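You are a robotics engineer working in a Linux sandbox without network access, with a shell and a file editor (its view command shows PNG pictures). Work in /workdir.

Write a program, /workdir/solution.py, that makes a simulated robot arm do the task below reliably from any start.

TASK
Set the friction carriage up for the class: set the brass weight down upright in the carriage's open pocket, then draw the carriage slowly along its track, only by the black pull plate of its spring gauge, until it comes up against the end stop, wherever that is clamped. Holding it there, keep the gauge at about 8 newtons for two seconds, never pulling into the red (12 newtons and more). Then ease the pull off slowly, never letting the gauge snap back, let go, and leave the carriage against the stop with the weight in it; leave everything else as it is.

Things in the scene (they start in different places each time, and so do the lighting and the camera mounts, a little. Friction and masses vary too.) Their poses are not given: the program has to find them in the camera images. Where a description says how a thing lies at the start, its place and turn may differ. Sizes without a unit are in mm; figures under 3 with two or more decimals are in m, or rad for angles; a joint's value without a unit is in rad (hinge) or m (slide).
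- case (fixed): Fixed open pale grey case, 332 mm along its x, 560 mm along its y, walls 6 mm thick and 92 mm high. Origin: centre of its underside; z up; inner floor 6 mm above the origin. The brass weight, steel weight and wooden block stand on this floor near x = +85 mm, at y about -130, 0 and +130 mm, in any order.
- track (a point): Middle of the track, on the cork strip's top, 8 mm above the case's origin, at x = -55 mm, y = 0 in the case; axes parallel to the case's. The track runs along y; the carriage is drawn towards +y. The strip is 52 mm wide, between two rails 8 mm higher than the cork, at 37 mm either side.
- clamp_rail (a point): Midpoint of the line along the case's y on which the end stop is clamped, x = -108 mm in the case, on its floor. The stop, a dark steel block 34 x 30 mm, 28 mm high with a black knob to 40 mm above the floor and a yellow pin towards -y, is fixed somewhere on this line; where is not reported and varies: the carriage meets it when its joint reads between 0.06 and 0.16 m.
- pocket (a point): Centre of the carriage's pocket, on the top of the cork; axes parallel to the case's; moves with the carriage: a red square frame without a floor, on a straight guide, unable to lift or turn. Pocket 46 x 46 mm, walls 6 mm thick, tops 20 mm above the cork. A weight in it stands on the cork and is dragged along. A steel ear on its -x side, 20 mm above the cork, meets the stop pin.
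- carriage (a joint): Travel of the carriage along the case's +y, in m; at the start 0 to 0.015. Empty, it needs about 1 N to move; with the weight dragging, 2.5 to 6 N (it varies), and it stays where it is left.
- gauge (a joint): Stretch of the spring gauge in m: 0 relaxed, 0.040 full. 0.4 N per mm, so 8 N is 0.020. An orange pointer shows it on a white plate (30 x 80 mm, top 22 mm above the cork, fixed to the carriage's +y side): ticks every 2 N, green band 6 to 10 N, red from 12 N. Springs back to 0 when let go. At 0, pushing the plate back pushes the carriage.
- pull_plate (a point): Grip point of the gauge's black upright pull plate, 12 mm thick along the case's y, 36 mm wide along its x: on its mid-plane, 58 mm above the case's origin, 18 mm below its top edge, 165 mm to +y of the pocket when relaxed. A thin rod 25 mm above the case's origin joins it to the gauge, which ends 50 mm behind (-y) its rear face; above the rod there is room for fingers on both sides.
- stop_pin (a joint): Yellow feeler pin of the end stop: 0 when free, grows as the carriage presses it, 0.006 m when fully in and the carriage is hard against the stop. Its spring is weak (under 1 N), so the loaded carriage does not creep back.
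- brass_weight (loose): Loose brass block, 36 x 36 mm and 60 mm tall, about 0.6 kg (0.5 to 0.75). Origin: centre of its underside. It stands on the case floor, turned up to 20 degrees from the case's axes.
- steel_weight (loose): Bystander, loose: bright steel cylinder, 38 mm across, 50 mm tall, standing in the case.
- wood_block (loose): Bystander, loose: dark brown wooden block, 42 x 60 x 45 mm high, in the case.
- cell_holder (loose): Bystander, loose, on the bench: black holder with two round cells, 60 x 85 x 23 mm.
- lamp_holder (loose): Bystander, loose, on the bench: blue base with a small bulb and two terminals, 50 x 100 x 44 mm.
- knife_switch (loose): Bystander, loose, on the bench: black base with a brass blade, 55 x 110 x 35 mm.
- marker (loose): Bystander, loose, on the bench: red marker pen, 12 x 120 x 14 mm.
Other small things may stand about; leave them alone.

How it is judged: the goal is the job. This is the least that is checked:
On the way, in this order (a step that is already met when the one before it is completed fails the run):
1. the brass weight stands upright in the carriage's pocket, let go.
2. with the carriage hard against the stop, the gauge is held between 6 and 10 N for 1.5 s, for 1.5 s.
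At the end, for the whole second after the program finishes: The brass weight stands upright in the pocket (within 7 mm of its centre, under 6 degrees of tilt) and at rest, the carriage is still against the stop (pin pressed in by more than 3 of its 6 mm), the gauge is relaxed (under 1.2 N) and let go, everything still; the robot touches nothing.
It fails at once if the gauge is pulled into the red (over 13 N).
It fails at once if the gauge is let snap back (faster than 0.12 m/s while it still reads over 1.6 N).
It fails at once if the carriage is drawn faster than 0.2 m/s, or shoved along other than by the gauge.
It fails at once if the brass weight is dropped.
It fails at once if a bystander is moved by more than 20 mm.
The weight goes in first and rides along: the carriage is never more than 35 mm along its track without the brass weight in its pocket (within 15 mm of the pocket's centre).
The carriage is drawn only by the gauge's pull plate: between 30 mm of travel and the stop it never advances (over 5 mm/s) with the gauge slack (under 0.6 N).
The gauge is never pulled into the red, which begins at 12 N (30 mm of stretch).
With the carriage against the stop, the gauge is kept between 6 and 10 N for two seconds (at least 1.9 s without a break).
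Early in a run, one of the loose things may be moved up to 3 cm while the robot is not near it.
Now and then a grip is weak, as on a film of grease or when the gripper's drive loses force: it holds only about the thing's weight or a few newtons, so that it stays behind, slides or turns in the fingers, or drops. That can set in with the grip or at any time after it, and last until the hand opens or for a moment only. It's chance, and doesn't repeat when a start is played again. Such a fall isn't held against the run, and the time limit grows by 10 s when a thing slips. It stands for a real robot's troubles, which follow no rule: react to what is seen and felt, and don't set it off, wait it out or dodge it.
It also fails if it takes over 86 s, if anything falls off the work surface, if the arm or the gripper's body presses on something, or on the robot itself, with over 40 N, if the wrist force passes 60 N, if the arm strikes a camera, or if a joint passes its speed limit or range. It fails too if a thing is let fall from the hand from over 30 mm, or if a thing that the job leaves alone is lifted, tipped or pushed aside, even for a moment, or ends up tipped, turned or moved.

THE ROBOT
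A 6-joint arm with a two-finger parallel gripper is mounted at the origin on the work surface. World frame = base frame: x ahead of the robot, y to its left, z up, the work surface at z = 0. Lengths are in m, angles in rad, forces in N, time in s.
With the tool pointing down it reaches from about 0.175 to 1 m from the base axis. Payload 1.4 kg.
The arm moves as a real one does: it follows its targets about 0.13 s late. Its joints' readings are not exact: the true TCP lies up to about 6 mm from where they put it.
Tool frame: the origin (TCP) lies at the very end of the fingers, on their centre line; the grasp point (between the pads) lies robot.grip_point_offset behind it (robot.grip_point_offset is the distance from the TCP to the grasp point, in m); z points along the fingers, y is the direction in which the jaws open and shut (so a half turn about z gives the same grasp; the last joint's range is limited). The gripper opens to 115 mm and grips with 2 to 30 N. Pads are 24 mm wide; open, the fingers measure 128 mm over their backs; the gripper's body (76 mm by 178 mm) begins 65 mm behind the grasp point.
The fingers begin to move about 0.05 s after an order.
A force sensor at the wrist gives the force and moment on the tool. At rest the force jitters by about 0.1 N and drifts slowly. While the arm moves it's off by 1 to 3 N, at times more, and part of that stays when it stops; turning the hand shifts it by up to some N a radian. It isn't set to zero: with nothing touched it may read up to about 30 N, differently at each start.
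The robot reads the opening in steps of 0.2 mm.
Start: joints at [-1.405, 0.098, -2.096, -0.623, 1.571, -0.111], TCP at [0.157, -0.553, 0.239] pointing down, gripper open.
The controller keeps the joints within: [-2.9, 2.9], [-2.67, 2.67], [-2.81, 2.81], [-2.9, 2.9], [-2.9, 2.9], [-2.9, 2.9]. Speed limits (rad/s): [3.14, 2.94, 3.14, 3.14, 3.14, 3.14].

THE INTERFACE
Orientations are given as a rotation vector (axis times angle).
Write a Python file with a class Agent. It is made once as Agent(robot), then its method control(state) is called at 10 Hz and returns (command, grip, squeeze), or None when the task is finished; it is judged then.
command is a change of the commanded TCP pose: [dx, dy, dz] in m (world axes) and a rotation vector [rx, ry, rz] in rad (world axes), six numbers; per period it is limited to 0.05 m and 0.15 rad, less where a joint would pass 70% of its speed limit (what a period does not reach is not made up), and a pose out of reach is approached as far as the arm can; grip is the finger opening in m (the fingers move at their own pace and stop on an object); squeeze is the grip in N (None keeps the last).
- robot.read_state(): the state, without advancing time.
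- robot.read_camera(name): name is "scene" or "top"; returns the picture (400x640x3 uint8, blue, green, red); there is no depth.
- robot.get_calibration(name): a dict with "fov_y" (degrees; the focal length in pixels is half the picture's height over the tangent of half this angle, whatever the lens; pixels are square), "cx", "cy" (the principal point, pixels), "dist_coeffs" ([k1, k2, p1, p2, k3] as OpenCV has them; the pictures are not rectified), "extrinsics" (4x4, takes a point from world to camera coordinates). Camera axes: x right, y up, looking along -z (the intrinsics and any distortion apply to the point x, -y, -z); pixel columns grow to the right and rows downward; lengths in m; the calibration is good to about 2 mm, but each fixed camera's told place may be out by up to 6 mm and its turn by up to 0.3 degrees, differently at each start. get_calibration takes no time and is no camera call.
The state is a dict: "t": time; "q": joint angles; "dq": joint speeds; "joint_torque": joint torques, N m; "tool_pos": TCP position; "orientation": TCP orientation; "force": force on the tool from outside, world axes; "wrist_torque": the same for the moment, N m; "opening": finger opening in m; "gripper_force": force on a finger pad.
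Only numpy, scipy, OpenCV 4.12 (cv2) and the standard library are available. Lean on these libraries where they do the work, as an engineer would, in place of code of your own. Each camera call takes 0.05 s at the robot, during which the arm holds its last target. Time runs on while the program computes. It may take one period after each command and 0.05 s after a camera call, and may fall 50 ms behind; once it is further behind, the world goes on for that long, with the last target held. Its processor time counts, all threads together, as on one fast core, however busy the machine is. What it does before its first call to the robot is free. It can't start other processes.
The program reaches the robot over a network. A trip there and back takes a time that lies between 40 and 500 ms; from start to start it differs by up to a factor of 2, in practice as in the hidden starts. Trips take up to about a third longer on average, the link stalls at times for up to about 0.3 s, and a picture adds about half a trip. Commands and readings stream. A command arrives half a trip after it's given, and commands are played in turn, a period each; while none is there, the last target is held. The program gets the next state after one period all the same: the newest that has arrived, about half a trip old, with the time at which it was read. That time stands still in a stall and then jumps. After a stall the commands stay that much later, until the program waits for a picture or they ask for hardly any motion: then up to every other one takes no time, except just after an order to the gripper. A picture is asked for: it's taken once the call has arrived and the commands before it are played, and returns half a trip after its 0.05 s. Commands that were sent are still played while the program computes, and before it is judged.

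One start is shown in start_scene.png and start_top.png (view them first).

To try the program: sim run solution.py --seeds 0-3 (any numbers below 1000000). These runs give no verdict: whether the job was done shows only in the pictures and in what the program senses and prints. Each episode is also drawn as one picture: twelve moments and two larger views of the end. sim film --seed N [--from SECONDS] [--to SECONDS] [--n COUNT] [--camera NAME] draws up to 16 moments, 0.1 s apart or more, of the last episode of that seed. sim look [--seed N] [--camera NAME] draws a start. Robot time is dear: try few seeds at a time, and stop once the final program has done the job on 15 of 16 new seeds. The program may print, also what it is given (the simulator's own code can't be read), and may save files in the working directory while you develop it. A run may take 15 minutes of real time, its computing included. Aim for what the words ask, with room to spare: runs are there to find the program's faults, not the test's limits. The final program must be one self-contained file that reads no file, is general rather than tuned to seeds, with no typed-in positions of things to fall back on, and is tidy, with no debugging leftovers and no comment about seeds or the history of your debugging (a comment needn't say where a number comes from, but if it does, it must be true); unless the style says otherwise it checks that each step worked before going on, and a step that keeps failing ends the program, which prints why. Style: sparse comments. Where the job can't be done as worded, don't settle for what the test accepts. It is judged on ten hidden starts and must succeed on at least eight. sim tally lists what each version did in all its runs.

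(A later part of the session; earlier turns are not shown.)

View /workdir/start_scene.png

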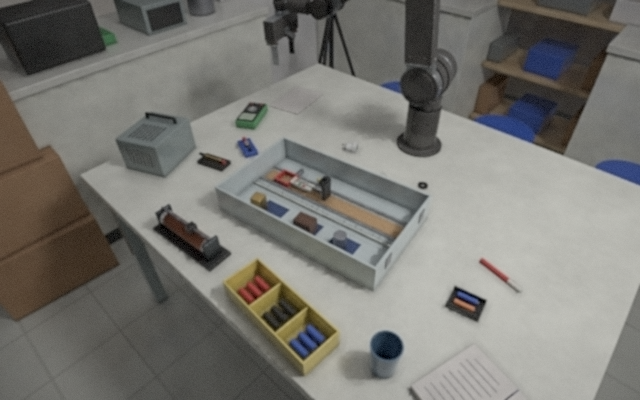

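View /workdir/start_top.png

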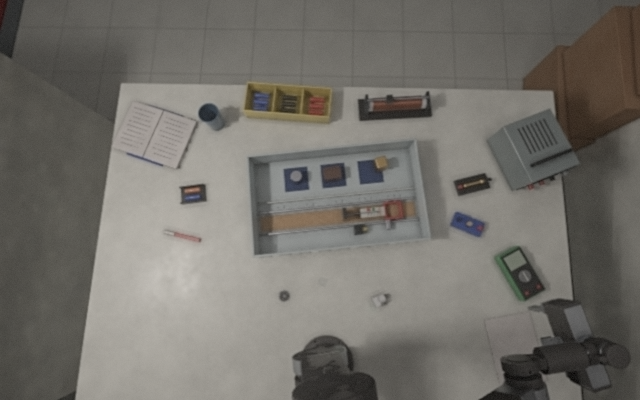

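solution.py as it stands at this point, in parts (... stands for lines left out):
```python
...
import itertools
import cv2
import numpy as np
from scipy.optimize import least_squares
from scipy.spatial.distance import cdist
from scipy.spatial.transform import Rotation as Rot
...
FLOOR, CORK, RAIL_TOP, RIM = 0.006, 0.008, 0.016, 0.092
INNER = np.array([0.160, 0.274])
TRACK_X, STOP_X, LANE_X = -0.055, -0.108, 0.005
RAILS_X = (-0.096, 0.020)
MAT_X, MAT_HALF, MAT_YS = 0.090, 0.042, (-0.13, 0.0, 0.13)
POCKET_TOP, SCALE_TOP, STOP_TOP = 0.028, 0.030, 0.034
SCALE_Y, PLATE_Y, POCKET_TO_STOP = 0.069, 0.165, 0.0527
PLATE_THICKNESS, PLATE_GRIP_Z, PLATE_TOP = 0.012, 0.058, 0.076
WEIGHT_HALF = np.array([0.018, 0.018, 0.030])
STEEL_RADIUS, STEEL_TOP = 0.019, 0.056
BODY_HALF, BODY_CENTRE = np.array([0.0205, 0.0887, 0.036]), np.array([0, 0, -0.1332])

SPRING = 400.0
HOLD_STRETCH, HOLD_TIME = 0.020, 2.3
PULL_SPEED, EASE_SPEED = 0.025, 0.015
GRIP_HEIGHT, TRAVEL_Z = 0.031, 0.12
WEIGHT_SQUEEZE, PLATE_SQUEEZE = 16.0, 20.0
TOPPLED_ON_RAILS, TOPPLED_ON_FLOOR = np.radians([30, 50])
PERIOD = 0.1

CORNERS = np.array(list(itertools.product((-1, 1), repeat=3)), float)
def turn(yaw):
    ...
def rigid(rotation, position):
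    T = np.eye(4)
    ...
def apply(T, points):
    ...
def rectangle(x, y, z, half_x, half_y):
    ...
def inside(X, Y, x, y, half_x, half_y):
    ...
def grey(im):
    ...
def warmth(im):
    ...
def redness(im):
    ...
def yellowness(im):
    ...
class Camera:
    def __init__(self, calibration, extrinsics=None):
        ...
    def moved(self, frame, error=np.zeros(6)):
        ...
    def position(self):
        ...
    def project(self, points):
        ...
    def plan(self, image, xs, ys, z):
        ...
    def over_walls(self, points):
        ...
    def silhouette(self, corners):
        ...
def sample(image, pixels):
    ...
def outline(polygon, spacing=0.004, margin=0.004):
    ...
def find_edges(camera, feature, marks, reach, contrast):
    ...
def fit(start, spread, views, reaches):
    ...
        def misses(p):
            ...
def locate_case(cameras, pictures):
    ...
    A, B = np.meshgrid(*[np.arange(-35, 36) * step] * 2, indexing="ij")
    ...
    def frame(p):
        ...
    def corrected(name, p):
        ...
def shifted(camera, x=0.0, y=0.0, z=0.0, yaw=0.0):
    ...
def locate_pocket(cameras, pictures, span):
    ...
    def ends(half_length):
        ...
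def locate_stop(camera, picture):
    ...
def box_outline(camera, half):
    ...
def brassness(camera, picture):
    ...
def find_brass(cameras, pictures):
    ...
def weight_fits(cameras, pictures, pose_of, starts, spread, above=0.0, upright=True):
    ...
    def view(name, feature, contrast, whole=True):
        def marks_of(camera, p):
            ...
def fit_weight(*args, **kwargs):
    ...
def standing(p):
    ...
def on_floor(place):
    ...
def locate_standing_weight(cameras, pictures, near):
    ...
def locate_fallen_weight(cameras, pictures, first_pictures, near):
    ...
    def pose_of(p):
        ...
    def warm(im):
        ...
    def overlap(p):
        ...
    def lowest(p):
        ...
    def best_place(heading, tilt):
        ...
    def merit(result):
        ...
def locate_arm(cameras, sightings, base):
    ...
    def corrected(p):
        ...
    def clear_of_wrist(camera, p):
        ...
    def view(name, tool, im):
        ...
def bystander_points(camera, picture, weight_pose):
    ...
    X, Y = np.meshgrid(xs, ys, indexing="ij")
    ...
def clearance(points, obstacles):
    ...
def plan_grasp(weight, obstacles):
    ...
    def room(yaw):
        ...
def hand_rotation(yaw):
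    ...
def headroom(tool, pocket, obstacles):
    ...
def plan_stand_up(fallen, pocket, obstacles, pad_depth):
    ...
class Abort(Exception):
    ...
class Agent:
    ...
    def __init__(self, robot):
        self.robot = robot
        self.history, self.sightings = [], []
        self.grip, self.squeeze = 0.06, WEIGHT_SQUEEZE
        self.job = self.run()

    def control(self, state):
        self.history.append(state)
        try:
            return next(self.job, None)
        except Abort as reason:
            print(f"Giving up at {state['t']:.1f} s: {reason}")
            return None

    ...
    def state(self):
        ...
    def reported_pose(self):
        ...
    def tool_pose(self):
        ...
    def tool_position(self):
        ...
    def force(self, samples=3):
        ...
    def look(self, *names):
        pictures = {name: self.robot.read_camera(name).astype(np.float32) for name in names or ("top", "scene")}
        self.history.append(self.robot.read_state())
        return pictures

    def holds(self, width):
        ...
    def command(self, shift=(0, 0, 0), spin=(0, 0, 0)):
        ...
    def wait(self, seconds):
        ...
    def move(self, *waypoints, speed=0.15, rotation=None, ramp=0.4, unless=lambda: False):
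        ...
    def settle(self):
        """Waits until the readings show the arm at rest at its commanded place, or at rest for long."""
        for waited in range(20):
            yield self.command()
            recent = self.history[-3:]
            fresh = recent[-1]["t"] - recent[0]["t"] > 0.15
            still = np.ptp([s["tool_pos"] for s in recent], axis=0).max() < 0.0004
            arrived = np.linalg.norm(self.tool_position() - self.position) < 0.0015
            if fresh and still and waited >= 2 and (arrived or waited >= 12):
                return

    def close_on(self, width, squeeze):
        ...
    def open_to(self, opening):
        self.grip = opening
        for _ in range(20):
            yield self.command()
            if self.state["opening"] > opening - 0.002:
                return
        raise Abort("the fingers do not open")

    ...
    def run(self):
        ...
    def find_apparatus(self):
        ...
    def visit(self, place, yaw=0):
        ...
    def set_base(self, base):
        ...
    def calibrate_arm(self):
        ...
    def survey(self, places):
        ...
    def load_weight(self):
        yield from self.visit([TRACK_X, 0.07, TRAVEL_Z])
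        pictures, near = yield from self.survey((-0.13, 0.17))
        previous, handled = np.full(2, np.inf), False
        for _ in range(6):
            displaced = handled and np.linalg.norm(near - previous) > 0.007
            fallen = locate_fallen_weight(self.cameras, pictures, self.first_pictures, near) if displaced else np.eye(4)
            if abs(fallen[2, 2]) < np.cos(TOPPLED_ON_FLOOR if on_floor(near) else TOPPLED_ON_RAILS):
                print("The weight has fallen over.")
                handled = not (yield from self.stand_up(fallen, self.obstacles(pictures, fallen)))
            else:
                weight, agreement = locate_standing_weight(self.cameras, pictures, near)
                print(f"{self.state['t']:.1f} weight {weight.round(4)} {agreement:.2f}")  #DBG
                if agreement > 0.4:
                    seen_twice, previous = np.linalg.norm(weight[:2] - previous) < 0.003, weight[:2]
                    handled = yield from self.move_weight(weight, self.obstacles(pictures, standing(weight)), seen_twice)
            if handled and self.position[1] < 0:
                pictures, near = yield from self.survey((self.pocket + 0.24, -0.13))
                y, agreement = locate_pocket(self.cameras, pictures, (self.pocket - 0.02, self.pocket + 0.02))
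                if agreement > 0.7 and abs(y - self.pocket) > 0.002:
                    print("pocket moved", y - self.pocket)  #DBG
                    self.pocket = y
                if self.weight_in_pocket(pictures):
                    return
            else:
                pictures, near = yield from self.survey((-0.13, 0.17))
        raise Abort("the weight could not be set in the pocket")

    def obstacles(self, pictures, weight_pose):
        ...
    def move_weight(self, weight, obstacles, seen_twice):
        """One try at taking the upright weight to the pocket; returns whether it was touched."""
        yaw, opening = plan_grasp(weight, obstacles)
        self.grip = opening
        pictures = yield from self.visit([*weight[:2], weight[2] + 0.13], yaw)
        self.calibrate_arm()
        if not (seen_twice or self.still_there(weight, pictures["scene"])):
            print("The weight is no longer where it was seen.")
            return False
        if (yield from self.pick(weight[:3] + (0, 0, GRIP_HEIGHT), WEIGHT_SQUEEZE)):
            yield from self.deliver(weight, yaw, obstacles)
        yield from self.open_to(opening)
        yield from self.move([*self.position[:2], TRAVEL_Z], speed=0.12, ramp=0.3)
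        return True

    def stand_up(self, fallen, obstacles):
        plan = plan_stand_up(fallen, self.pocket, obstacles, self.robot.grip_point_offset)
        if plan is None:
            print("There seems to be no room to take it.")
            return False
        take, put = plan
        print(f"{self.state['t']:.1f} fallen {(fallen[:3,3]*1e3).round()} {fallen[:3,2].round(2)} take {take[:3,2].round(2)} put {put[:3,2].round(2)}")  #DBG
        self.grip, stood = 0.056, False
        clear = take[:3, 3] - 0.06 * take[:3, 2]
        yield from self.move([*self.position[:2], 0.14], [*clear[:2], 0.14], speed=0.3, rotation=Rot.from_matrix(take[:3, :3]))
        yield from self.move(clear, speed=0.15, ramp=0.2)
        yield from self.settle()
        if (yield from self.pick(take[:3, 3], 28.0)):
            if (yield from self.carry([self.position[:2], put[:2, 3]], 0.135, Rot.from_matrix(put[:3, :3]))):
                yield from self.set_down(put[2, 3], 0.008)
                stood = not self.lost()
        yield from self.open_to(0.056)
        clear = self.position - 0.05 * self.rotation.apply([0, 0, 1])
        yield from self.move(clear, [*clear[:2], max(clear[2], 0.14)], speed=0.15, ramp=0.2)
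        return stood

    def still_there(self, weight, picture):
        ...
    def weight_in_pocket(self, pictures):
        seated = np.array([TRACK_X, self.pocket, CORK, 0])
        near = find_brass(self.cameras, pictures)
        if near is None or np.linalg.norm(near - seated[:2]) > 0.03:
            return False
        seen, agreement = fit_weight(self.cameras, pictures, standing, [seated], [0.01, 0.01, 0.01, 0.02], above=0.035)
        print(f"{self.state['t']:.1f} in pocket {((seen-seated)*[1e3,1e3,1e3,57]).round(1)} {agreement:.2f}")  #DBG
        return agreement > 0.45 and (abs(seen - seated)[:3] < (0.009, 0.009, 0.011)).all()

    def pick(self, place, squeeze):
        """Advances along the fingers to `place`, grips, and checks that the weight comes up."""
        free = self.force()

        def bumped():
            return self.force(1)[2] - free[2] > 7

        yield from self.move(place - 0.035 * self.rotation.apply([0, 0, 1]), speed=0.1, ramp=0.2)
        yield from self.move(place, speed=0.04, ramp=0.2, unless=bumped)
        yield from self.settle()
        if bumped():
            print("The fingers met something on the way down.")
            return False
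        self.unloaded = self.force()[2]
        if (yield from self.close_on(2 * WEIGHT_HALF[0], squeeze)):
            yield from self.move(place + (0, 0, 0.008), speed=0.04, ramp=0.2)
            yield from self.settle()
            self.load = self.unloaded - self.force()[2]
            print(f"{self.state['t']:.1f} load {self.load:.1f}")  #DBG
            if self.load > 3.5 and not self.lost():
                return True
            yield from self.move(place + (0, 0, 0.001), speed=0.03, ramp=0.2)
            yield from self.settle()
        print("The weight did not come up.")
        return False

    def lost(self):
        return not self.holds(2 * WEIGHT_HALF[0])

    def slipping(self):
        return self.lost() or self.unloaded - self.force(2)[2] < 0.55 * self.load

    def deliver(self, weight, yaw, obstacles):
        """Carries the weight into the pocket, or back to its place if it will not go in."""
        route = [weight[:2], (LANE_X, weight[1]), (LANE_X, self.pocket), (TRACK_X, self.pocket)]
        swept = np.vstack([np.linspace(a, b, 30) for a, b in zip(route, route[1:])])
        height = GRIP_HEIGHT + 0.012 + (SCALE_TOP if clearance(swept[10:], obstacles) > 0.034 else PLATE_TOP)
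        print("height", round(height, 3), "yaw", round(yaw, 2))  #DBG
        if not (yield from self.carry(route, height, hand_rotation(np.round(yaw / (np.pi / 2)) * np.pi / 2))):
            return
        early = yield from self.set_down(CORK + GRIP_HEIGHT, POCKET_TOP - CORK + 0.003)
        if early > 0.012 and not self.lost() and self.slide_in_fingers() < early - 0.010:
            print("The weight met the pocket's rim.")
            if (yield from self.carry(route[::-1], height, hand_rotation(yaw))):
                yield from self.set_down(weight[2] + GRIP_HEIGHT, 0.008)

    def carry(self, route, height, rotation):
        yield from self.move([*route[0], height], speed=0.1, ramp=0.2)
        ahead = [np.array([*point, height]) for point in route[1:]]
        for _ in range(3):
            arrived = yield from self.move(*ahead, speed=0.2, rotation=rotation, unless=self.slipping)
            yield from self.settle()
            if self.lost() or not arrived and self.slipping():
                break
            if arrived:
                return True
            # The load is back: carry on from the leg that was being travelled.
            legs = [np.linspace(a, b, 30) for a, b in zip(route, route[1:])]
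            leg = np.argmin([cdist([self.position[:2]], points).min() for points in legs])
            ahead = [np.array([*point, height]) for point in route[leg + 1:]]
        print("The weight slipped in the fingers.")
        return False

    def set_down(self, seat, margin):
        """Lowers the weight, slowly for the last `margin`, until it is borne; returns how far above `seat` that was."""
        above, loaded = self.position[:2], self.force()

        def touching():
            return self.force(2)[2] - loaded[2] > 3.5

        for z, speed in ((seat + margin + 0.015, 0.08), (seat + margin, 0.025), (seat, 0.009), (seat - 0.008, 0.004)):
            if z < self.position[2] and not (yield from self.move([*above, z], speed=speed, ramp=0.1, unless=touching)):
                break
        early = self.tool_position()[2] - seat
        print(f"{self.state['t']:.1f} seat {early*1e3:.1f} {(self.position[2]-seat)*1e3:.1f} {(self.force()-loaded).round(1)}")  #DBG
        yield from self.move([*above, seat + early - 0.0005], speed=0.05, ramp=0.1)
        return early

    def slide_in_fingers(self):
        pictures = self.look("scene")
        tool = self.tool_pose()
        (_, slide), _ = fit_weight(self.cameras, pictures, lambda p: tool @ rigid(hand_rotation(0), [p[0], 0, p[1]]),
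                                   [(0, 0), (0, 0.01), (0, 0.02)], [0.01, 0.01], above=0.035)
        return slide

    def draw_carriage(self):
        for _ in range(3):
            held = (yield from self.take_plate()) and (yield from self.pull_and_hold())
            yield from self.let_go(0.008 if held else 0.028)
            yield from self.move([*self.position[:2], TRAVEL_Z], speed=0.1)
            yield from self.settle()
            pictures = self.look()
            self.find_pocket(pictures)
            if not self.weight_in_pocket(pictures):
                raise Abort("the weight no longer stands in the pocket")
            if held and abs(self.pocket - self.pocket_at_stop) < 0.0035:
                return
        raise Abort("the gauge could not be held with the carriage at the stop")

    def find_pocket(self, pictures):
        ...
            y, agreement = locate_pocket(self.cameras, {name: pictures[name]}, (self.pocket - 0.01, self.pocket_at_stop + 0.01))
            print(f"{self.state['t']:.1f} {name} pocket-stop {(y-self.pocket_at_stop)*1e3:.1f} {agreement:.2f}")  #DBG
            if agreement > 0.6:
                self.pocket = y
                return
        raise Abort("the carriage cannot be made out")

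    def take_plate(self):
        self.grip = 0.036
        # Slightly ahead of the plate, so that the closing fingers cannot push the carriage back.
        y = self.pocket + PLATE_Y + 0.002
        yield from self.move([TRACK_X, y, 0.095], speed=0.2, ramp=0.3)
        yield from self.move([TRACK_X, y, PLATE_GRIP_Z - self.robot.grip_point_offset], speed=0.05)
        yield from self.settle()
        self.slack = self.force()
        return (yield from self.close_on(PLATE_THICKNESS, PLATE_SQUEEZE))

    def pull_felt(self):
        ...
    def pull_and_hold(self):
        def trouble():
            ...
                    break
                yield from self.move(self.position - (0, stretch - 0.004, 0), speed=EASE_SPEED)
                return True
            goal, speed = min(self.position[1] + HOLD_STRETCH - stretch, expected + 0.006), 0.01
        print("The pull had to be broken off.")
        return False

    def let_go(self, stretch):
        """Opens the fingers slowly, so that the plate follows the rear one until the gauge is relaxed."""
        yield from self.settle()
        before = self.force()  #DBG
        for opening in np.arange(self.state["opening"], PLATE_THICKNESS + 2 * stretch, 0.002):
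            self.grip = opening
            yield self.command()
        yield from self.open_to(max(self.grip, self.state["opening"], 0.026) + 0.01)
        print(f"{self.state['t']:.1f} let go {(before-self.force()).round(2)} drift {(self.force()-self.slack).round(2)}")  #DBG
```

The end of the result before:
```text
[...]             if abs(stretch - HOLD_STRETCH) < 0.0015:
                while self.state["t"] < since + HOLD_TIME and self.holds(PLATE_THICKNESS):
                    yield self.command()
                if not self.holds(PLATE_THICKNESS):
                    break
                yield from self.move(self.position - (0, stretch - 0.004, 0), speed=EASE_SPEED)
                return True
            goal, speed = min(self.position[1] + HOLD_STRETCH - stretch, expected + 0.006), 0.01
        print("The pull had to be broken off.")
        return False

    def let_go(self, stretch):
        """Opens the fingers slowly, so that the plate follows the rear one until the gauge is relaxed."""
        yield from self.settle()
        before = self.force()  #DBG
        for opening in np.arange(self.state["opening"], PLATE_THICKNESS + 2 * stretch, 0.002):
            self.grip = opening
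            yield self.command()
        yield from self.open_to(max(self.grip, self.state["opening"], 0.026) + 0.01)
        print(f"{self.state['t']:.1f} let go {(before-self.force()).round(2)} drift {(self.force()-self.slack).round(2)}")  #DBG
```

```bash
cd /workdir; python3 - <<'E'
s=open('solution.py').read()
def rep(a,b):
    global s
    assert a in s,a
    s=s.replace(a,b)
def between(a,b,new):
    global s
    i=s.index(a);j=s.index(b,i);s=s[:i]+new+s[j:]
between("    def wait(","    def move(","")
rep("""        self.history.append(state)
        try:""","""        self.note(state)
        try:""")
rep("""    @property
    def state""","""    def note(self, state):
        if not self.history or state["t"] > self.state["t"]:
            self.history.append(state)

    @property
    def state""")
rep("self.history.append(self.robot.read_state())","self.note(self.robot.read_state())")
rep("""            fresh = recent[-1]["t"] - recent[0]["t"] > 0.15
""","");rep("if fresh and still","if still")
rep("        self.job = self.run()","""        self.cameras = self.first_pictures = None
        self.base = self.position = self.rotation = None
        self.pocket = self.pocket_at_stop = None
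        self.unloaded = self.load = None
        self.seated = False
        self.job = self.run()""")
rep("""                if self.weight_in_pocket(pictures):
                    return
            else:""","""                if self.weight_in_pocket(pictures):
                    print("The weight stands in the pocket.")
                    return
            else:""")
rep("""        seen, agreement = fit_weight(self.cameras, pictures, standing, [seated]""","""        seen, agreement = fit_weight(self.cameras, pictures, standing, [centred]""")
rep("seated = np.array([TRACK_X","centred = np.array([TRACK_X");rep("near - seated[:2]","near - centred[:2]");rep("(seen-seated)","(seen-centred)")
rep("return agreement > 0.45 and (abs(seen - seated)[:3] < (0.009, 0.009, 0.011)).all()","""slack = 1.5 if self.seated else 1.0
        return agreement > 0.45 / slack and (abs(seen - centred)[:3] < slack * np.array([0.009, 0.009, 0.011])).all()""")
rep("        self.grip = opening\n        pictures","        self.grip, self.seated = opening, False\n        pictures")
rep("""        yield from self.move(place, speed=0.04, ramp=0.2, unless=bumped)
        yield from self.settle()
        if bumped():""","""        arrived = yield from self.move(place, speed=0.04, ramp=0.2, unless=bumped)
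        yield from self.settle()
        if not arrived or bumped():""")
rep("self.load > 3.5","self.load > 3")
between("    def slipping(","    def deliver","""    def load_share(self):
        return (self.unloaded - self.force(2)[2]) / self.load

""")
rep("""        if early > 0.012 and""","""        self.seated = abs(early) < 0.005
        if early > 0.012 and""")
between("    def carry(","    def slide_in_fingers",'''    def carry(self, route, height, rotation):
        yield from self.move([*route[0], height], speed=0.1, ramp=0.2)
        ahead = [[*point, height] for point in route[1:]]
        if not (yield from self.move(*ahead, speed=0.2, rotation=rotation, unless=lambda: self.lost() or self.load_share() < 0.55)):
            yield from self.settle()
            # The force reading wanders, so a partial loss of load counts only if the weight is seen to have slid.
            if self.lost() or self.load_share() < 0.2 or (self.load_share() < 0.7 and self.slide_in_fingers() > 0.008):
                print("The weight slipped in the fingers.")
                return False
            leg = np.argmin([cdist([self.position[:2]], np.linspace(a, b, 30)).min() for a, b in zip(route, route[1:])])
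            yield from self.move(*ahead[leg:], speed=0.1, rotation=rotation, unless=self.lost)
        yield from self.settle()
        if self.lost():
            print("The weight slipped from the fingers.")
        return not self.lost()

    def set_down(self, seat, margin):
        """Lowers the weight, slowly for the last `margin`, until it is borne; returns how far above `seat` that was."""
        above, loaded = self.position[:2], self.force()

        def touching():
            return self.force(2)[2] - loaded[2] > 3.5

        stages = ((seat + margin + 0.015, 0.08), (seat + margin, 0.025), (seat, 0.009), (seat - 0.008, 0.004))
        for _ in range(4):
            for z, speed in stages:
                if z < self.position[2] and not (yield from self.move([*above, z], speed=speed, ramp=0.1, unless=touching)):
                    break
            if self.tool_position()[2] < seat + 0.005:
                break
            yield from self.settle()
            if touching():
                break
        early = self.tool_position()[2] - seat
        print(f"{self.state['t']:.1f} seat {early*1e3:.1f} {(self.position[2]-seat)*1e3:.1f} {(self.force()-loaded).round(1)}")  #DBG
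        yield from self.move([*above, seat + early - 0.0005], speed=0.05, ramp=0.1)
        return early

''')
rep("""            if (yield from self.carry([self.position[:2], put[:2, 3]], 0.135, Rot.from_matrix(put[:3, :3]))):
""","""            yield from self.move([*self.position[:2], 0.135], speed=0.1, ramp=0.2)
            yield from self.move([*put[:2, 3], 0.135], speed=0.2, rotation=Rot.from_matrix(put[:3, :3]), unless=self.lost)
            yield from self.settle()
            if not self.lost():
""")
rep("""            held = (yield from self.take_plate()) and (yield from self.pull_and_hold())
""","""            yield from self.reach_plate()
            slack = self.force()
            held = (yield from self.close_on(PLATE_THICKNESS, PLATE_SQUEEZE)) and (yield from self.pull_and_hold(slack))
""")
rep("""< 0.0035:
                return""","""< 0.0035:
                print(f"Done: the loaded carriage is seen {1000 * (self.pocket - self.pocket_at_stop):+.1f} mm from the stop.")
                return""")
rep("def take_plate","def reach_plate")
between("        self.slack = self.force()\n","    def let_go",'''
    def pull_and_hold(self, slack):
        """Draws the carriage to the stop, holds the gauge and eases it off; `slack` is the force read before gripping."""
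        def felt():
            return slack[1] - self.force()[1]

        def trouble():
            return not self.holds(PLATE_THICKNESS) or felt() > 10.5

        z = self.position[2]
        goal = expected = self.pocket_at_stop + PLATE_Y + HOLD_STRETCH + ARM_GIVE
        yield from self.move([TRACK_X, expected - 0.012, z], speed=PULL_SPEED, unless=trouble)
        for tolerance in (0.0012, 0.002, 0.003):
            yield from self.move([TRACK_X, goal, z], speed=TIGHTEN_SPEED, ramp=0.2, unless=trouble)
            yield from self.settle()
            since = self.state["t"]
            seen, _ = locate_pocket(self.cameras, self.look(), (self.pocket - 0.01, self.pocket_at_stop + 0.01))
            if not self.holds(PLATE_THICKNESS):
                break
            # Three readings of the gauge: from where the carriage is seen, from where the stop is, and as felt.
            unstretched = self.tool_position()[1] - PLATE_Y
            readings = np.array([unstretched - seen, unstretched - self.pocket_at_stop, felt() / SPRING])
            stretch = np.median(readings)
            if abs(stretch - HOLD_STRETCH) < tolerance:
                while self.state["t"] < since + HOLD_TIME and self.holds(PLATE_THICKNESS):
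                    yield self.command()
                if not self.holds(PLATE_THICKNESS):
                    break
                print("Held the gauge at {:.1f} N by the carriage, {:.1f} N by the stop, {:.1f} N as felt.".format(*readings * SPRING))
                yield from self.move(self.position - (0, stretch - 0.003, 0), speed=EASE_SPEED)
                return True
            goal = min(self.position[1] + HOLD_STRETCH - stretch, expected + 0.006)
        print("The pull had to be broken off.")
        return False

''')
rep("HOLD_STRETCH, HOLD_TIME = 0.020, 2.3","HOLD_STRETCH, HOLD_TIME, ARM_GIVE = 0.0203, 2.3, 0.001");rep("PULL_SPEED, EASE_SPEED = 0.025, 0.015","PULL_SPEED, TIGHTEN_SPEED, EASE_SPEED = 0.025, 0.010, 0.015")
s=''.join(l for l in s.splitlines(True) if '#DBG' not in l)
open('solution.py','w').write(s)
E
cat solution.py | sed -n '1,/^class Agent/p'; awk 'length>125' solution.py | wc -l; wc -l solution.py; python3 -m pyflakes solution.py 2>&1 | head -3
```

```text
"""Loads the friction carriage with the brass weight and draws it to its stop by the spring gauge."""
import itertools

import cv2
import numpy as np
from scipy.optimize import least_squares
from scipy.spatial.distance import cdist
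from scipy.spatial.transform import Rotation as Rot

# Geometry in the case's frame, m.
FLOOR, CORK, RAIL_TOP, RIM = 0.006, 0.008, 0.016, 0.092
INNER = np.array([0.160, 0.274])
TRACK_X, STOP_X, LANE_X = -0.055, -0.108, 0.005
RAILS_X = (-0.096, 0.020)
MAT_X, MAT_HALF, MAT_YS = 0.090, 0.042, (-0.13, 0.0, 0.13)
POCKET_TOP, SCALE_TOP, STOP_TOP = 0.028, 0.030, 0.034
SCALE_Y, PLATE_Y, POCKET_TO_STOP = 0.069, 0.165, 0.0527
PLATE_THICKNESS, PLATE_GRIP_Z, PLATE_TOP = 0.012, 0.058, 0.076
WEIGHT_HALF = np.array([0.018, 0.018, 0.030])
STEEL_RADIUS, STEEL_TOP = 0.019, 0.056
BODY_HALF, BODY_CENTRE = np.array([0.0205, 0.0887, 0.036]), np.array([0, 0, -0.1332])

SPRING = 400.0
HOLD_STRETCH, HOLD_TIME, ARM_GIVE = 0.0203, 2.3, 0.001
PULL_SPEED, TIGHTEN_SPEED, EASE_SPEED = 0.025, 0.010, 0.015
GRIP_HEIGHT, TRAVEL_Z = 0.031, 0.12
WEIGHT_SQUEEZE, PLATE_SQUEEZE = 16.0, 20.0
TOPPLED_ON_RAILS, TOPPLED_ON_FLOOR = np.radians([30, 50])
PERIOD = 0.1

CORNERS = np.array(list(itertools.product((-1, 1), repeat=3)), float)


def turn(yaw):
    return Rot.from_rotvec([0, 0, yaw])


def rigid(rotation, position):
    T = np.eye(4)
    T[:3, :3], T[:3, 3] = rotation.as_matrix(), position
    return T


def apply(T, points):
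    return points @ T[:3, :3].T + T[:3, 3]


def rectangle(x, y, z, half_x, half_y):
    return np.array([[x + a * half_x, y + b * half_y, z] for a, b in ((-1, -1), (1, -1), (1, 1), (-1, 1))])


def inside(X, Y, x, y, half_x, half_y):
    return ((abs(X - x) < half_x) & (abs(Y - y) < half_y)).astype(np.float32)


def grey(im):
    return im.mean(-1)


def warmth(im):
    return im[..., 2] - im[..., 0]


def redness(im):
    return im[..., 2] - im[..., 1]


def yellowness(im):
    return 1.6 * im[..., 1] - im[..., 0] - 0.6 * im[..., 2]


class Camera:
    def __init__(self, calibration, extrinsics=None):
        self.calibration = calibration
        self.E = np.array(calibration["extrinsics"]) if extrinsics is None else extrinsics
        self.focal = 200 / np.tan(np.radians(calibration["fov_y"]) / 2)

    def moved(self, frame, error=np.zeros(6)):
        """This camera, its mount corrected by `error`, looking at points given in `frame`."""
        return Camera(self.calibration, rigid(Rot.from_rotvec(error[3:]), error[:3]) @ self.E @ frame)

    @property
    def position(self):
        return np.linalg.inv(self.E)[:3, 3]

    def project(self, points):
        c = apply(self.E, points)
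        x, y = -c[..., 0] / c[..., 2], c[..., 1] / c[..., 2]
        k1, k2, p1, p2, k3 = self.calibration["dist_coeffs"]
        r2 = x * x + y * y
        radial = 1 + r2 * (k1 + r2 * (k2 + r2 * k3))
        u = x * radial + 2 * p1 * x * y + p2 * (r2 + 2 * x * x)
        v = y * radial + 2 * p2 * x * y + p1 * (r2 + 2 * y * y)
        return np.stack([u, v], -1) * self.focal + (self.calibration["cx"], self.calibration["cy"])

    def plan(self, image, xs, ys, z):
        """The picture resampled on a horizontal plane, indexed [x, y]."""
        X, Y = np.meshgrid(xs, ys, indexing="ij")
        return sample(image, self.project(np.stack([X, Y, np.full_like(X, z)], -1)))

    def over_walls(self, points):
        ray = self.position - points
        at_rim = points[:, :2] + ray[:, :2] * ((RIM - points[:, 2]) / ray[:, 2])[:, None]
        return (points[:, 2] > RIM) | (abs(at_rim) < INNER - 0.007).all(1)

    def silhouette(self, corners):
        return cv2.convexHull(self.project(corners).astype(np.float32), returnPoints=False)[:, 0]


def sample(image, pixels):
    return cv2.remap(image, pixels.astype(np.float32), None, cv2.INTER_CUBIC, borderMode=cv2.BORDER_REPLICATE)


def outline(polygon, spacing=0.004, margin=0.004):
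    """Points along a convex polygon's sides, their directions, and its centre."""
    points, along = [], []
    for a, b in zip(polygon, np.roll(polygon, -1, 0)):
        length = np.linalg.norm(b - a)
        s = np.linspace(margin, length - margin, max(2, int(length / spacing)))
        points.append(a + np.outer(s / length, b - a))
        along.append(np.tile((b - a) / length, (len(s), 1)))
    points = np.vstack(points)
    return np.stack([points, np.vstack(along), np.broadcast_to(polygon.mean(0), points.shape)], 1)


def find_edges(camera, feature, marks, reach, contrast):
    """Seeks, across each outline mark, where `feature` falls most steeply outwards (a colour picture: changes most).

    Returns the marks' points, the pixels found and the normals, for those that have such an edge.
    """
    points, along, centre = marks.transpose(1, 0, 2)
    pixel = camera.project(points)
    tangent = camera.project(points + 0.001 * along) - pixel
    normal = tangent[:, ::-1] * (1, -1) / np.linalg.norm(tangent, axis=1)[:, None]
    normal *= np.sign(((pixel - camera.project(centre)) * normal).sum(1))[:, None]
    steps = np.arange(-reach - 0.75, reach + 0.76, 0.25)
    profile = sample(feature, pixel[:, None] + steps[:, None] * normal[:, None])
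    fall = profile[:, :-6] - profile[:, 6:]
    if fall.ndim == 3:
        fall = np.linalg.norm(fall, axis=2)
    best = fall.argmax(1)
    good = (fall.max(1) > contrast) & (best > 0) & (best < fall.shape[1] - 1)
    return points[good], (pixel + steps[3 + best, None] * normal)[good], normal[good]


def fit(start, spread, views, reaches):
    """Fits a model's edges to pictures; returns its parameters and the share of marks that agree.

    `views` lists (camera_of, marks_of, feature, contrast): for given parameters, the camera that
    looks at the model's own frame and the outline marks it can see. `spread` is the prior about `start`.
    """
    start, spread = np.array(start, float), np.array(spread, float)
    x = start
    for reach in reaches:
        found, total = [], 0
        for camera_of, marks_of, feature, contrast in views:
            camera = camera_of(x)
            marks = marks_of(camera, x)
            total += len(marks)
            if len(marks):
                found.append((camera_of, *find_edges(camera, feature, marks, reach, contrast)))

        def misses(p):
            return np.concatenate([[]] + [((camera_of(p).project(points) - pixels) * normals).sum(1)
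                                          for camera_of, points, pixels, normals in found])

        x = least_squares(lambda p: np.r_[misses(p), 0.5 * (p - start) / spread], x, x_scale=spread,
                          loss="cauchy", f_scale=reach / 4, max_nfev=6).x
    return x, (abs(misses(x)) < 0.8).sum() / max(total, 1)


def locate_case(cameras, pictures):
    """The case's pose in the world, and both cameras, corrected, in the case's frame."""
    step = 0.008
    xs, ys = np.arange(-0.1, 1.3, step), np.arange(-0.9, 0.9, step)
    top = pictures["top"]
    plan = cameras["top"].plan(np.clip(warmth(top) / (grey(top) + 10), -0.4, 0.4), xs, ys, CORK)
    A, B = np.meshgrid(*[np.arange(-35, 36) * step] * 2, indexing="ij")
    candidates = []
    for yaw in np.radians(np.arange(-60, 61, 3)):
        X, Y = np.cos(yaw) * A + np.sin(yaw) * B, np.cos(yaw) * B - np.sin(yaw) * A
        template = inside(X, Y, TRACK_X, 0, 0.026, 0.26) - sum(inside(X, Y, MAT_X, y, MAT_HALF, MAT_HALF) for y in MAT_YS)
        _, score, _, (j, i) = cv2.minMaxLoc(cv2.matchTemplate(plan, template, cv2.TM_CCORR))
        candidates.append((score, xs[i + 35], ys[j + 35], yaw))
    mats = np.vstack([outline(rectangle(MAT_X, y, FLOOR, MAT_HALF, MAT_HALF), 0.006, 0.008) for y in MAT_YS])
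    cork = outline(rectangle(TRACK_X, 0.13, CORK, 0.026, 0.11), 0.006)
    cork = cork[abs(cork[:, 1, 1]) > 0.5]

    def frame(p):
        return rigid(turn(p[2]), [p[0], p[1], 0])

    def corrected(name, p):
        return cameras[name].moved(frame(p), p[3:9] if name == "top" else p[9:])

    views = [(lambda p, name=name: corrected(name, p),
              lambda camera, p, marks=marks: marks[camera.over_walls(marks[:, 0])], feature, contrast)
             for name, im in pictures.items()
             for marks, feature, contrast in ((mats, -im[..., 2], 14), (cork, warmth(im), 6))]
    spread = [0.05, 0.05, 0.2] + ([0.003] * 3 + [0.0025] * 3) * 2
    p, agreement = fit(np.r_[max(candidates)[1:], np.zeros(12)], spread, views, (6, 4, 2, 1.5))
    return frame(p), {name: corrected(name, p) for name in cameras}, agreement


def shifted(camera, x=0.0, y=0.0, z=0.0, yaw=0.0):
    return camera.moved(rigid(turn(yaw), [x, y, z]))


def locate_pocket(cameras, pictures, span):
    """The pocket's y within `span`, from the white scale fixed to it, and how well that fits."""
    ys = np.arange(span[0] - 0.06, span[1] + 0.06, 0.001) + SCALE_Y
    score = 0
    for name, im in pictures.items():
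        strip = cameras[name].plan(im[..., 0], TRACK_X + np.linspace(-0.011, 0.011, 8), ys, SCALE_TOP).mean(0)
        score = score + np.correlate(strip, np.r_[[-2.0] * 20, [1.0] * 80, [-2.0] * 20], "valid")
    start = ys[60 + score.argmax()] - SCALE_Y

    def ends(half_length):
        marks = outline(rectangle(TRACK_X, SCALE_Y, SCALE_TOP, 0.015, half_length), 0.002)
        return marks[(abs(marks[:, 1, 0]) > 0.5) & (abs(marks[:, 0, 0] - TRACK_X) > 0.004)]

    # Blur makes the white scale look longer than it is; the scene camera sees its front face too.
    front = ends(0.0443)
    marks = {"top": ends(0.0418), "scene": front[front[:, 0, 1] > SCALE_Y]}
    views = [(lambda p, name=name: shifted(cameras[name], y=p[0]), lambda camera, p, name=name: marks[name], im[..., 1], 10)
             for name, im in pictures.items()]
    (y,), agreement = fit([start], [0.01], views, (2.5, 1.5))
    return y, agreement


def locate_stop(camera, picture):
    """The end stop's y, and how well that fits."""
    ys = np.arange(-0.14, 0.08, 0.001)
    strip = camera.plan(picture, STOP_X + np.linspace(-0.011, 0.011, 8), ys, STOP_TOP).mean(0)
    score = np.correlate(grey(strip), np.r_[[0.0] * 12, [-1.0] * 30, [2.5] * 12], "valid")
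    score += 4 * np.correlate(yellowness(strip), np.r_[[2.5] * 12, [-1.0] * 30, [0.0] * 12], "valid")
    ends = outline(rectangle(STOP_X, 0, STOP_TOP, 0.017, 0.015), 0.002)
    ends = ends[abs(ends[:, 1, 0]) > 0.5]
    views = [(lambda p: shifted(camera, y=p[0]), lambda camera, p: ends, -picture[..., 1], 6)]
    (y,), agreement = fit([ys[27 + score.argmax()]], [0.01], views, (2, 1.5))
    return y, agreement


def box_outline(camera, half):
    corners = CORNERS * half
    return outline(corners[camera.silhouette(corners)], 0.003)


def brassness(camera, picture):
    """Per pixel, 0 to 1: how strongly coloured it is, and how much yellower than the cork."""
    im = cv2.GaussianBlur(picture, (0, 0), 0.8)
    ys = np.arange(-0.22, 0.22, 0.004)
    floor = camera.plan(im, np.array([0.03, 0.035]), ys, FLOOR).reshape(-1, 3)
    im = im * (100 * np.median(floor.mean(1, keepdims=True) / (floor + 1), 0) / np.median(floor))
    saturation = warmth(im) / (grey(im) + 5)
    hue = (im[..., 1] - im[..., 0]) / np.maximum(warmth(im), 1)
    track = camera.plan(np.dstack([saturation, hue]), TRACK_X + np.array([-0.01, 0, 0.01]), np.arange(-0.26, 0.26, 0.004), CORK)
    coloured = track[(track[..., 0] > 0.2) & (track[..., 1] > 0.3)]
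    cork_hue = np.median(coloured[:, 1]) if len(coloured) > 20 else 0.48
    return (np.clip(saturation / 0.25 - 0.3, 0, 1) * np.clip((hue - cork_hue - 0.015) / 0.07, 0, 1)).astype(np.float32)


def find_brass(cameras, pictures):
    """Roughly where the brass weight is, as x and y; None if it is out of sight."""
    xs, ys = np.arange(-0.15, 0.15, 0.002), np.arange(-0.264, 0.264, 0.002)
    plans = [cameras[name].plan(brassness(cameras[name], im), xs, ys, 0.045) for name, im in pictures.items()]
    score = cv2.blur(np.mean(plans, 0), (15, 15))
    i, j = np.unravel_index(score.argmax(), score.shape)
    return np.array([xs[i], ys[j]]) if score.max() > 0.25 else None


def weight_fits(cameras, pictures, pose_of, starts, spread, above=0.0, upright=True):
    """Fits the brass block, whose centre is at `pose_of(parameters)`: first by colour, then by sharp edges."""
    lid = outline(rectangle(0, 0, WEIGHT_HALF[2], *WEIGHT_HALF[:2]), 0.003)

    def view(name, feature, contrast, whole=True):
        def marks_of(camera, p):
            marks = box_outline(camera, WEIGHT_HALF) if whole else lid
            points = apply(pose_of(p), marks[:, 0])
            return marks[cameras[name].over_walls(points) & (points[:, 2] > above)]

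        return lambda p: cameras[name].moved(pose_of(p)), marks_of, feature, contrast

    by_hue = [view(name, brassness(cameras[name], im), 0.15) for name, im in pictures.items()]
    by_warmth = [view(name, warmth(im) + yellowness(im), 8) for name, im in pictures.items()]
    by_edges = [view(name, im, 15, whole=name != "top" or not upright) for name, im in pictures.items()]
    rough = [fit(start, spread, views, (4, 2.5))[0] for start in starts for views in (by_hue, by_warmth)]
    return [fit(p, np.divide(spread, 2), by_edges, (2, 1.5, 1.5)) for p in rough + ([] if upright else starts)]


def fit_weight(*args, **kwargs):
    return max(weight_fits(*args, **kwargs), key=lambda result: result[1])


def standing(p):
    """The pose of the block's centre, from the x, y, z of its underside and its yaw."""
    return rigid(turn(p[3]), p[:3] + np.array([0, 0, WEIGHT_HALF[2]]))


def on_floor(place):
    return place[0] > RAILS_X[1] + WEIGHT_HALF[0]


def locate_standing_weight(cameras, pictures, near):
    """The x, y, z and yaw of the upright brass block, and how well that fits."""
    z, z_spread = (FLOOR, 1e-5) if on_floor(near) else (0.01, 0.001)
    starts = [(*near, z, yaw) for yaw in np.radians([-30, 0, 30])]
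    return fit_weight(cameras, pictures, standing, starts, [0.01, 0.01, z_spread, 1])


def locate_fallen_weight(cameras, pictures, first_pictures, near):
    """The pose of the brass block however it lies."""
    def pose_of(p):
        return rigid(Rot.from_euler("ZYZ", p[3:]), p[:3])

    def warm(im):
        return np.clip(5 * warmth(im) / (grey(im) + 5) - 0.4, 0, 1)

    # Faces that mirror the cork or the pocket lose the brass hue, but are still warm where the case was grey.
    brass = {name: np.maximum(brassness(cameras[name], im), warm(im) - warm(first_pictures[name])) + 0.7 * warm(im) - 0.85
             for name, im in pictures.items()}

    def overlap(p):
        score = 0
        for name, image in brass.items():
            hull = cv2.convexHull(cameras[name].project(apply(pose_of(p), CORNERS * WEIGHT_HALF)).astype(np.float32))
            x, y, w, h = cv2.boundingRect(hull)
            mask = cv2.fillConvexPoly(np.zeros((h, w), np.uint8), np.int32((hull - (x, y)) * 16), 1, shift=4)
            score += image[y:y + h, x:x + w][mask > 0].sum()
        return score

    def lowest(p):
        return apply(pose_of(p), CORNERS * WEIGHT_HALF)[:, 2].min()

    def best_place(heading, tilt):
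        z = 0.01 - lowest(np.r_[0, 0, 0, heading, tilt, 0])
        steps = (-0.012, -0.004, 0.004, 0.012)
        return max((np.r_[near + (dx, dy), z, heading, tilt, 0] for dx in steps for dy in steps), key=overlap)

    def merit(result):
        p, agreement = result
        return agreement + overlap(p) / max(overlap(starts[-1]), 1) - 50 * max(0, abs(lowest(p) - 0.01) - 0.007)

    attitudes = [(heading, tilt) for tilt, span in ((0, 90), (30, 360), (60, 360), (90, 180)) for heading in range(0, span, 30)]
    starts = sorted((best_place(*np.radians(attitude)) for attitude in attitudes), key=overlap)[-6:]
    p, _ = max(weight_fits(cameras, pictures, pose_of, starts, [0.01] * 3 + [0.5, 0.5, 0.01], upright=False), key=merit)
    return pose_of(p)


def locate_arm(cameras, sightings, base):
    """Corrects `base`, the robot's pose in the case's frame, so that the gripper's body lies where it was seen."""
    def corrected(p):
        return rigid(turn(p[3]), p[:3]) @ base

    def clear_of_wrist(camera, p):
        marks = box_outline(camera, BODY_HALF)
        return marks[abs(marks[:, 0, 1]) > 0.045]

    def view(name, tool, im):
        return lambda p: cameras[name].moved(corrected(p) @ tool @ rigid(turn(p[4]), BODY_CENTRE)), clear_of_wrist, -grey(im), 8

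    views = [view(name, tool, im) for tool, pictures in sightings for name, im in pictures.items()]
    rough, _ = fit(np.zeros(5), [0.01] * 3 + [0.0005] * 2, views, (6, 4))
    # Depth along the scene camera's line of sight is the least certain, so it is tried both ways.
    sight = np.r_[cameras["scene"].position, 0, 0] / np.linalg.norm(cameras["scene"].position)
    fits = [fit(rough + depth * sight, [0.01] * 3 + [0.003, 0.01], views, (2, 1.5)) for depth in (-0.005, 0, 0.005)]
    p, agreement = max(fits, key=lambda result: result[1])
    return corrected(p), agreement


def bystander_points(camera, picture, weight_pose):
    """Floor-plan points of the wooden block (by its colour) and the steel weight (by its round top)."""
    step = 0.002
    xs, ys = np.arange(0.0, 0.16, step), np.arange(-0.27, 0.27, step)
    X, Y = np.meshgrid(xs, ys, indexing="ij")
    weight = np.zeros(picture.shape[:2], np.uint8)
    hull = cv2.convexHull(camera.project(apply(weight_pose, CORNERS * WEIGHT_HALF)).round().astype(np.int32))
    cv2.fillConvexPoly(weight, hull, 1)
    weight = camera.plan(cv2.dilate(weight, np.ones((5, 5), np.uint8)), xs, ys, STEEL_TOP) > 0
    plan = camera.plan(picture, xs, ys, STEEL_TOP)
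    tint = cv2.blur(redness(plan) / (grey(plan) + 20), (3, 3))
    tint -= np.median(tint)
    wood = cv2.morphologyEx(((tint > 0.09) & ~weight).astype(np.uint8), cv2.MORPH_OPEN, np.ones((6, 6), np.uint8)) > 0

    gradient = cv2.Sobel(plan[..., 2], -1, 0, 1) + 1j * cv2.Sobel(plan[..., 2], -1, 1, 0)
    direction = gradient ** 2 / (abs(gradient) ** 2 + 20 ** 2)
    ring = step * (np.arange(-12, 13)[:, None] + 1j * np.arange(-12, 13))
    radial = np.exp(2j * np.angle(ring) - ((abs(ring) - STEEL_RADIUS) / step) ** 2)
    roundness = cv2.filter2D(direction.real, -1, radial.real) + cv2.filter2D(direction.imag, -1, radial.imag)
    roundness[cv2.dilate((wood | weight).astype(np.uint8), np.ones((9, 9), np.uint8)) > 0] = 0
    centre = roundness.argmax()
    steel = np.hypot(X - X.flat[centre], Y - Y.flat[centre]) < STEEL_RADIUS + step
    return np.c_[X[wood | steel], Y[wood | steel]]


def clearance(points, obstacles):
    to_walls = (INNER - abs(points)).min()
    return min(to_walls, cdist(points, obstacles).min()) if len(obstacles) else to_walls


def plan_grasp(weight, obstacles):
    """The hand's yaw and opening that leave the fingers most room."""
    def room(yaw):
        fingers = [(a, side * b, 0) for a in (-0.012, 0, 0.012) for b in (0.023, 0.030) for side in (-1, 1)]
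        return clearance(turn(yaw).apply(fingers)[:, :2] + weight[:2], obstacles)

    yaws = (weight[3] + np.array([0, np.pi / 2]) + np.pi / 2) % np.pi - np.pi / 2
    # Among the rails the block may lean across them; jaws shutting that way set it straight.
    crosswise = -0.001 if on_floor(weight) else 0.005
    yaw = max(yaws, key=lambda yaw: min(room(yaw), 0.040) + crosswise * abs(yaw))
    return yaw, 2 * (WEIGHT_HALF[0] + 0.005 + np.clip(room(yaw) / 2 - 0.002, 0, 0.005))


def hand_rotation(yaw):
    return turn(yaw) * Rot.from_rotvec([np.pi, 0, 0])


def headroom(tool, pocket, obstacles):
    """The least height of the open hand above what is beneath it."""
    fingers = itertools.product((-0.012, 0, 0.012), (-0.035, -0.02, 0.02, 0.035), np.linspace(-0.08, 0, 9))
    body = itertools.product((-0.055, 0.021), np.linspace(-0.089, 0.089, 9), np.linspace(-0.17, -0.0765, 8))
    points = apply(tool, np.array([*fingers, *body]))
    x, y, z = points.T
    ground = [np.full_like(z, FLOOR),
              RAIL_TOP * inside(x, y, np.mean(RAILS_X), 0, np.ptp(RAILS_X) / 2, 1),
              SCALE_TOP * inside(x, y, TRACK_X, pocket + 0.04, 0.033, 0.073),
              PLATE_TOP * inside(x, y, TRACK_X, pocket + PLATE_Y, 0.026, 0.016),
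              RIM * (1 - inside(x, y, 0, 0, *(INNER - 0.008))),
              STEEL_TOP * (cdist(points[:, :2], obstacles).min(1) < 0.006)]
    return (z - np.max(ground, 0)).min()


def plan_stand_up(fallen, pocket, obstacles, pad_depth):
    """Tool poses that take the fallen block and stand it on the free end of the cork; None if there is no room."""
    up, plans = np.array([0, 0, 1.0]), []
    for axis in (a for a in (fallen[:3, 2], -fallen[:3, 2]) if a[2] > -0.2):
        heading, tilt = np.arctan2(axis[1], axis[0]), np.arccos(axis[2])
        block = rigid(Rot.from_euler("ZY", [heading, tilt]), fallen[:3, 3])
        for lean, flip, (along, raised), side in itertools.product(
                np.radians(range(0, 51, 10)), (0, np.pi), ((0.012, 0), (0.012, 0.005), (0.016, 0.009)), (-1, 1)):
            rotation = Rot.from_euler("ZY", [heading, lean]) * hand_rotation(flip)
            take = rigid(rotation, block[:3, 3] + along * axis + raised * up + pad_depth * rotation.apply(up))
            put = standing([TRACK_X, 0.13, CORK, side * np.pi / 2]) @ np.linalg.inv(block) @ take
            # The last joint's range limits the yaw, and the wrist dips when the hand leans towards the base.
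            if tilt - lean < np.radians(56) and all(tool[1, 1] < 0.5 and tool[0, 2] < 0.45 for tool in (take, put)):
                room = min(headroom(tool, pocket, obstacles) for tool in (take, put))
                spin = Rot.from_matrix(put[:3, :3] @ take[:3, :3].T).magnitude()
                cost = 0.002 * abs(2 * lean - tilt) + 0.001 * spin + 0.2 * raised
                plans.append((min(room, 0.007) - cost, room, take, put))
    _, room, take, put = max(plans, key=lambda plan: plan[0], default=(0, 0, None, None))
    return (take, put) if room > 0.001 else None


class Abort(Exception):
    pass


class Agent:
8
855 solution.py
```

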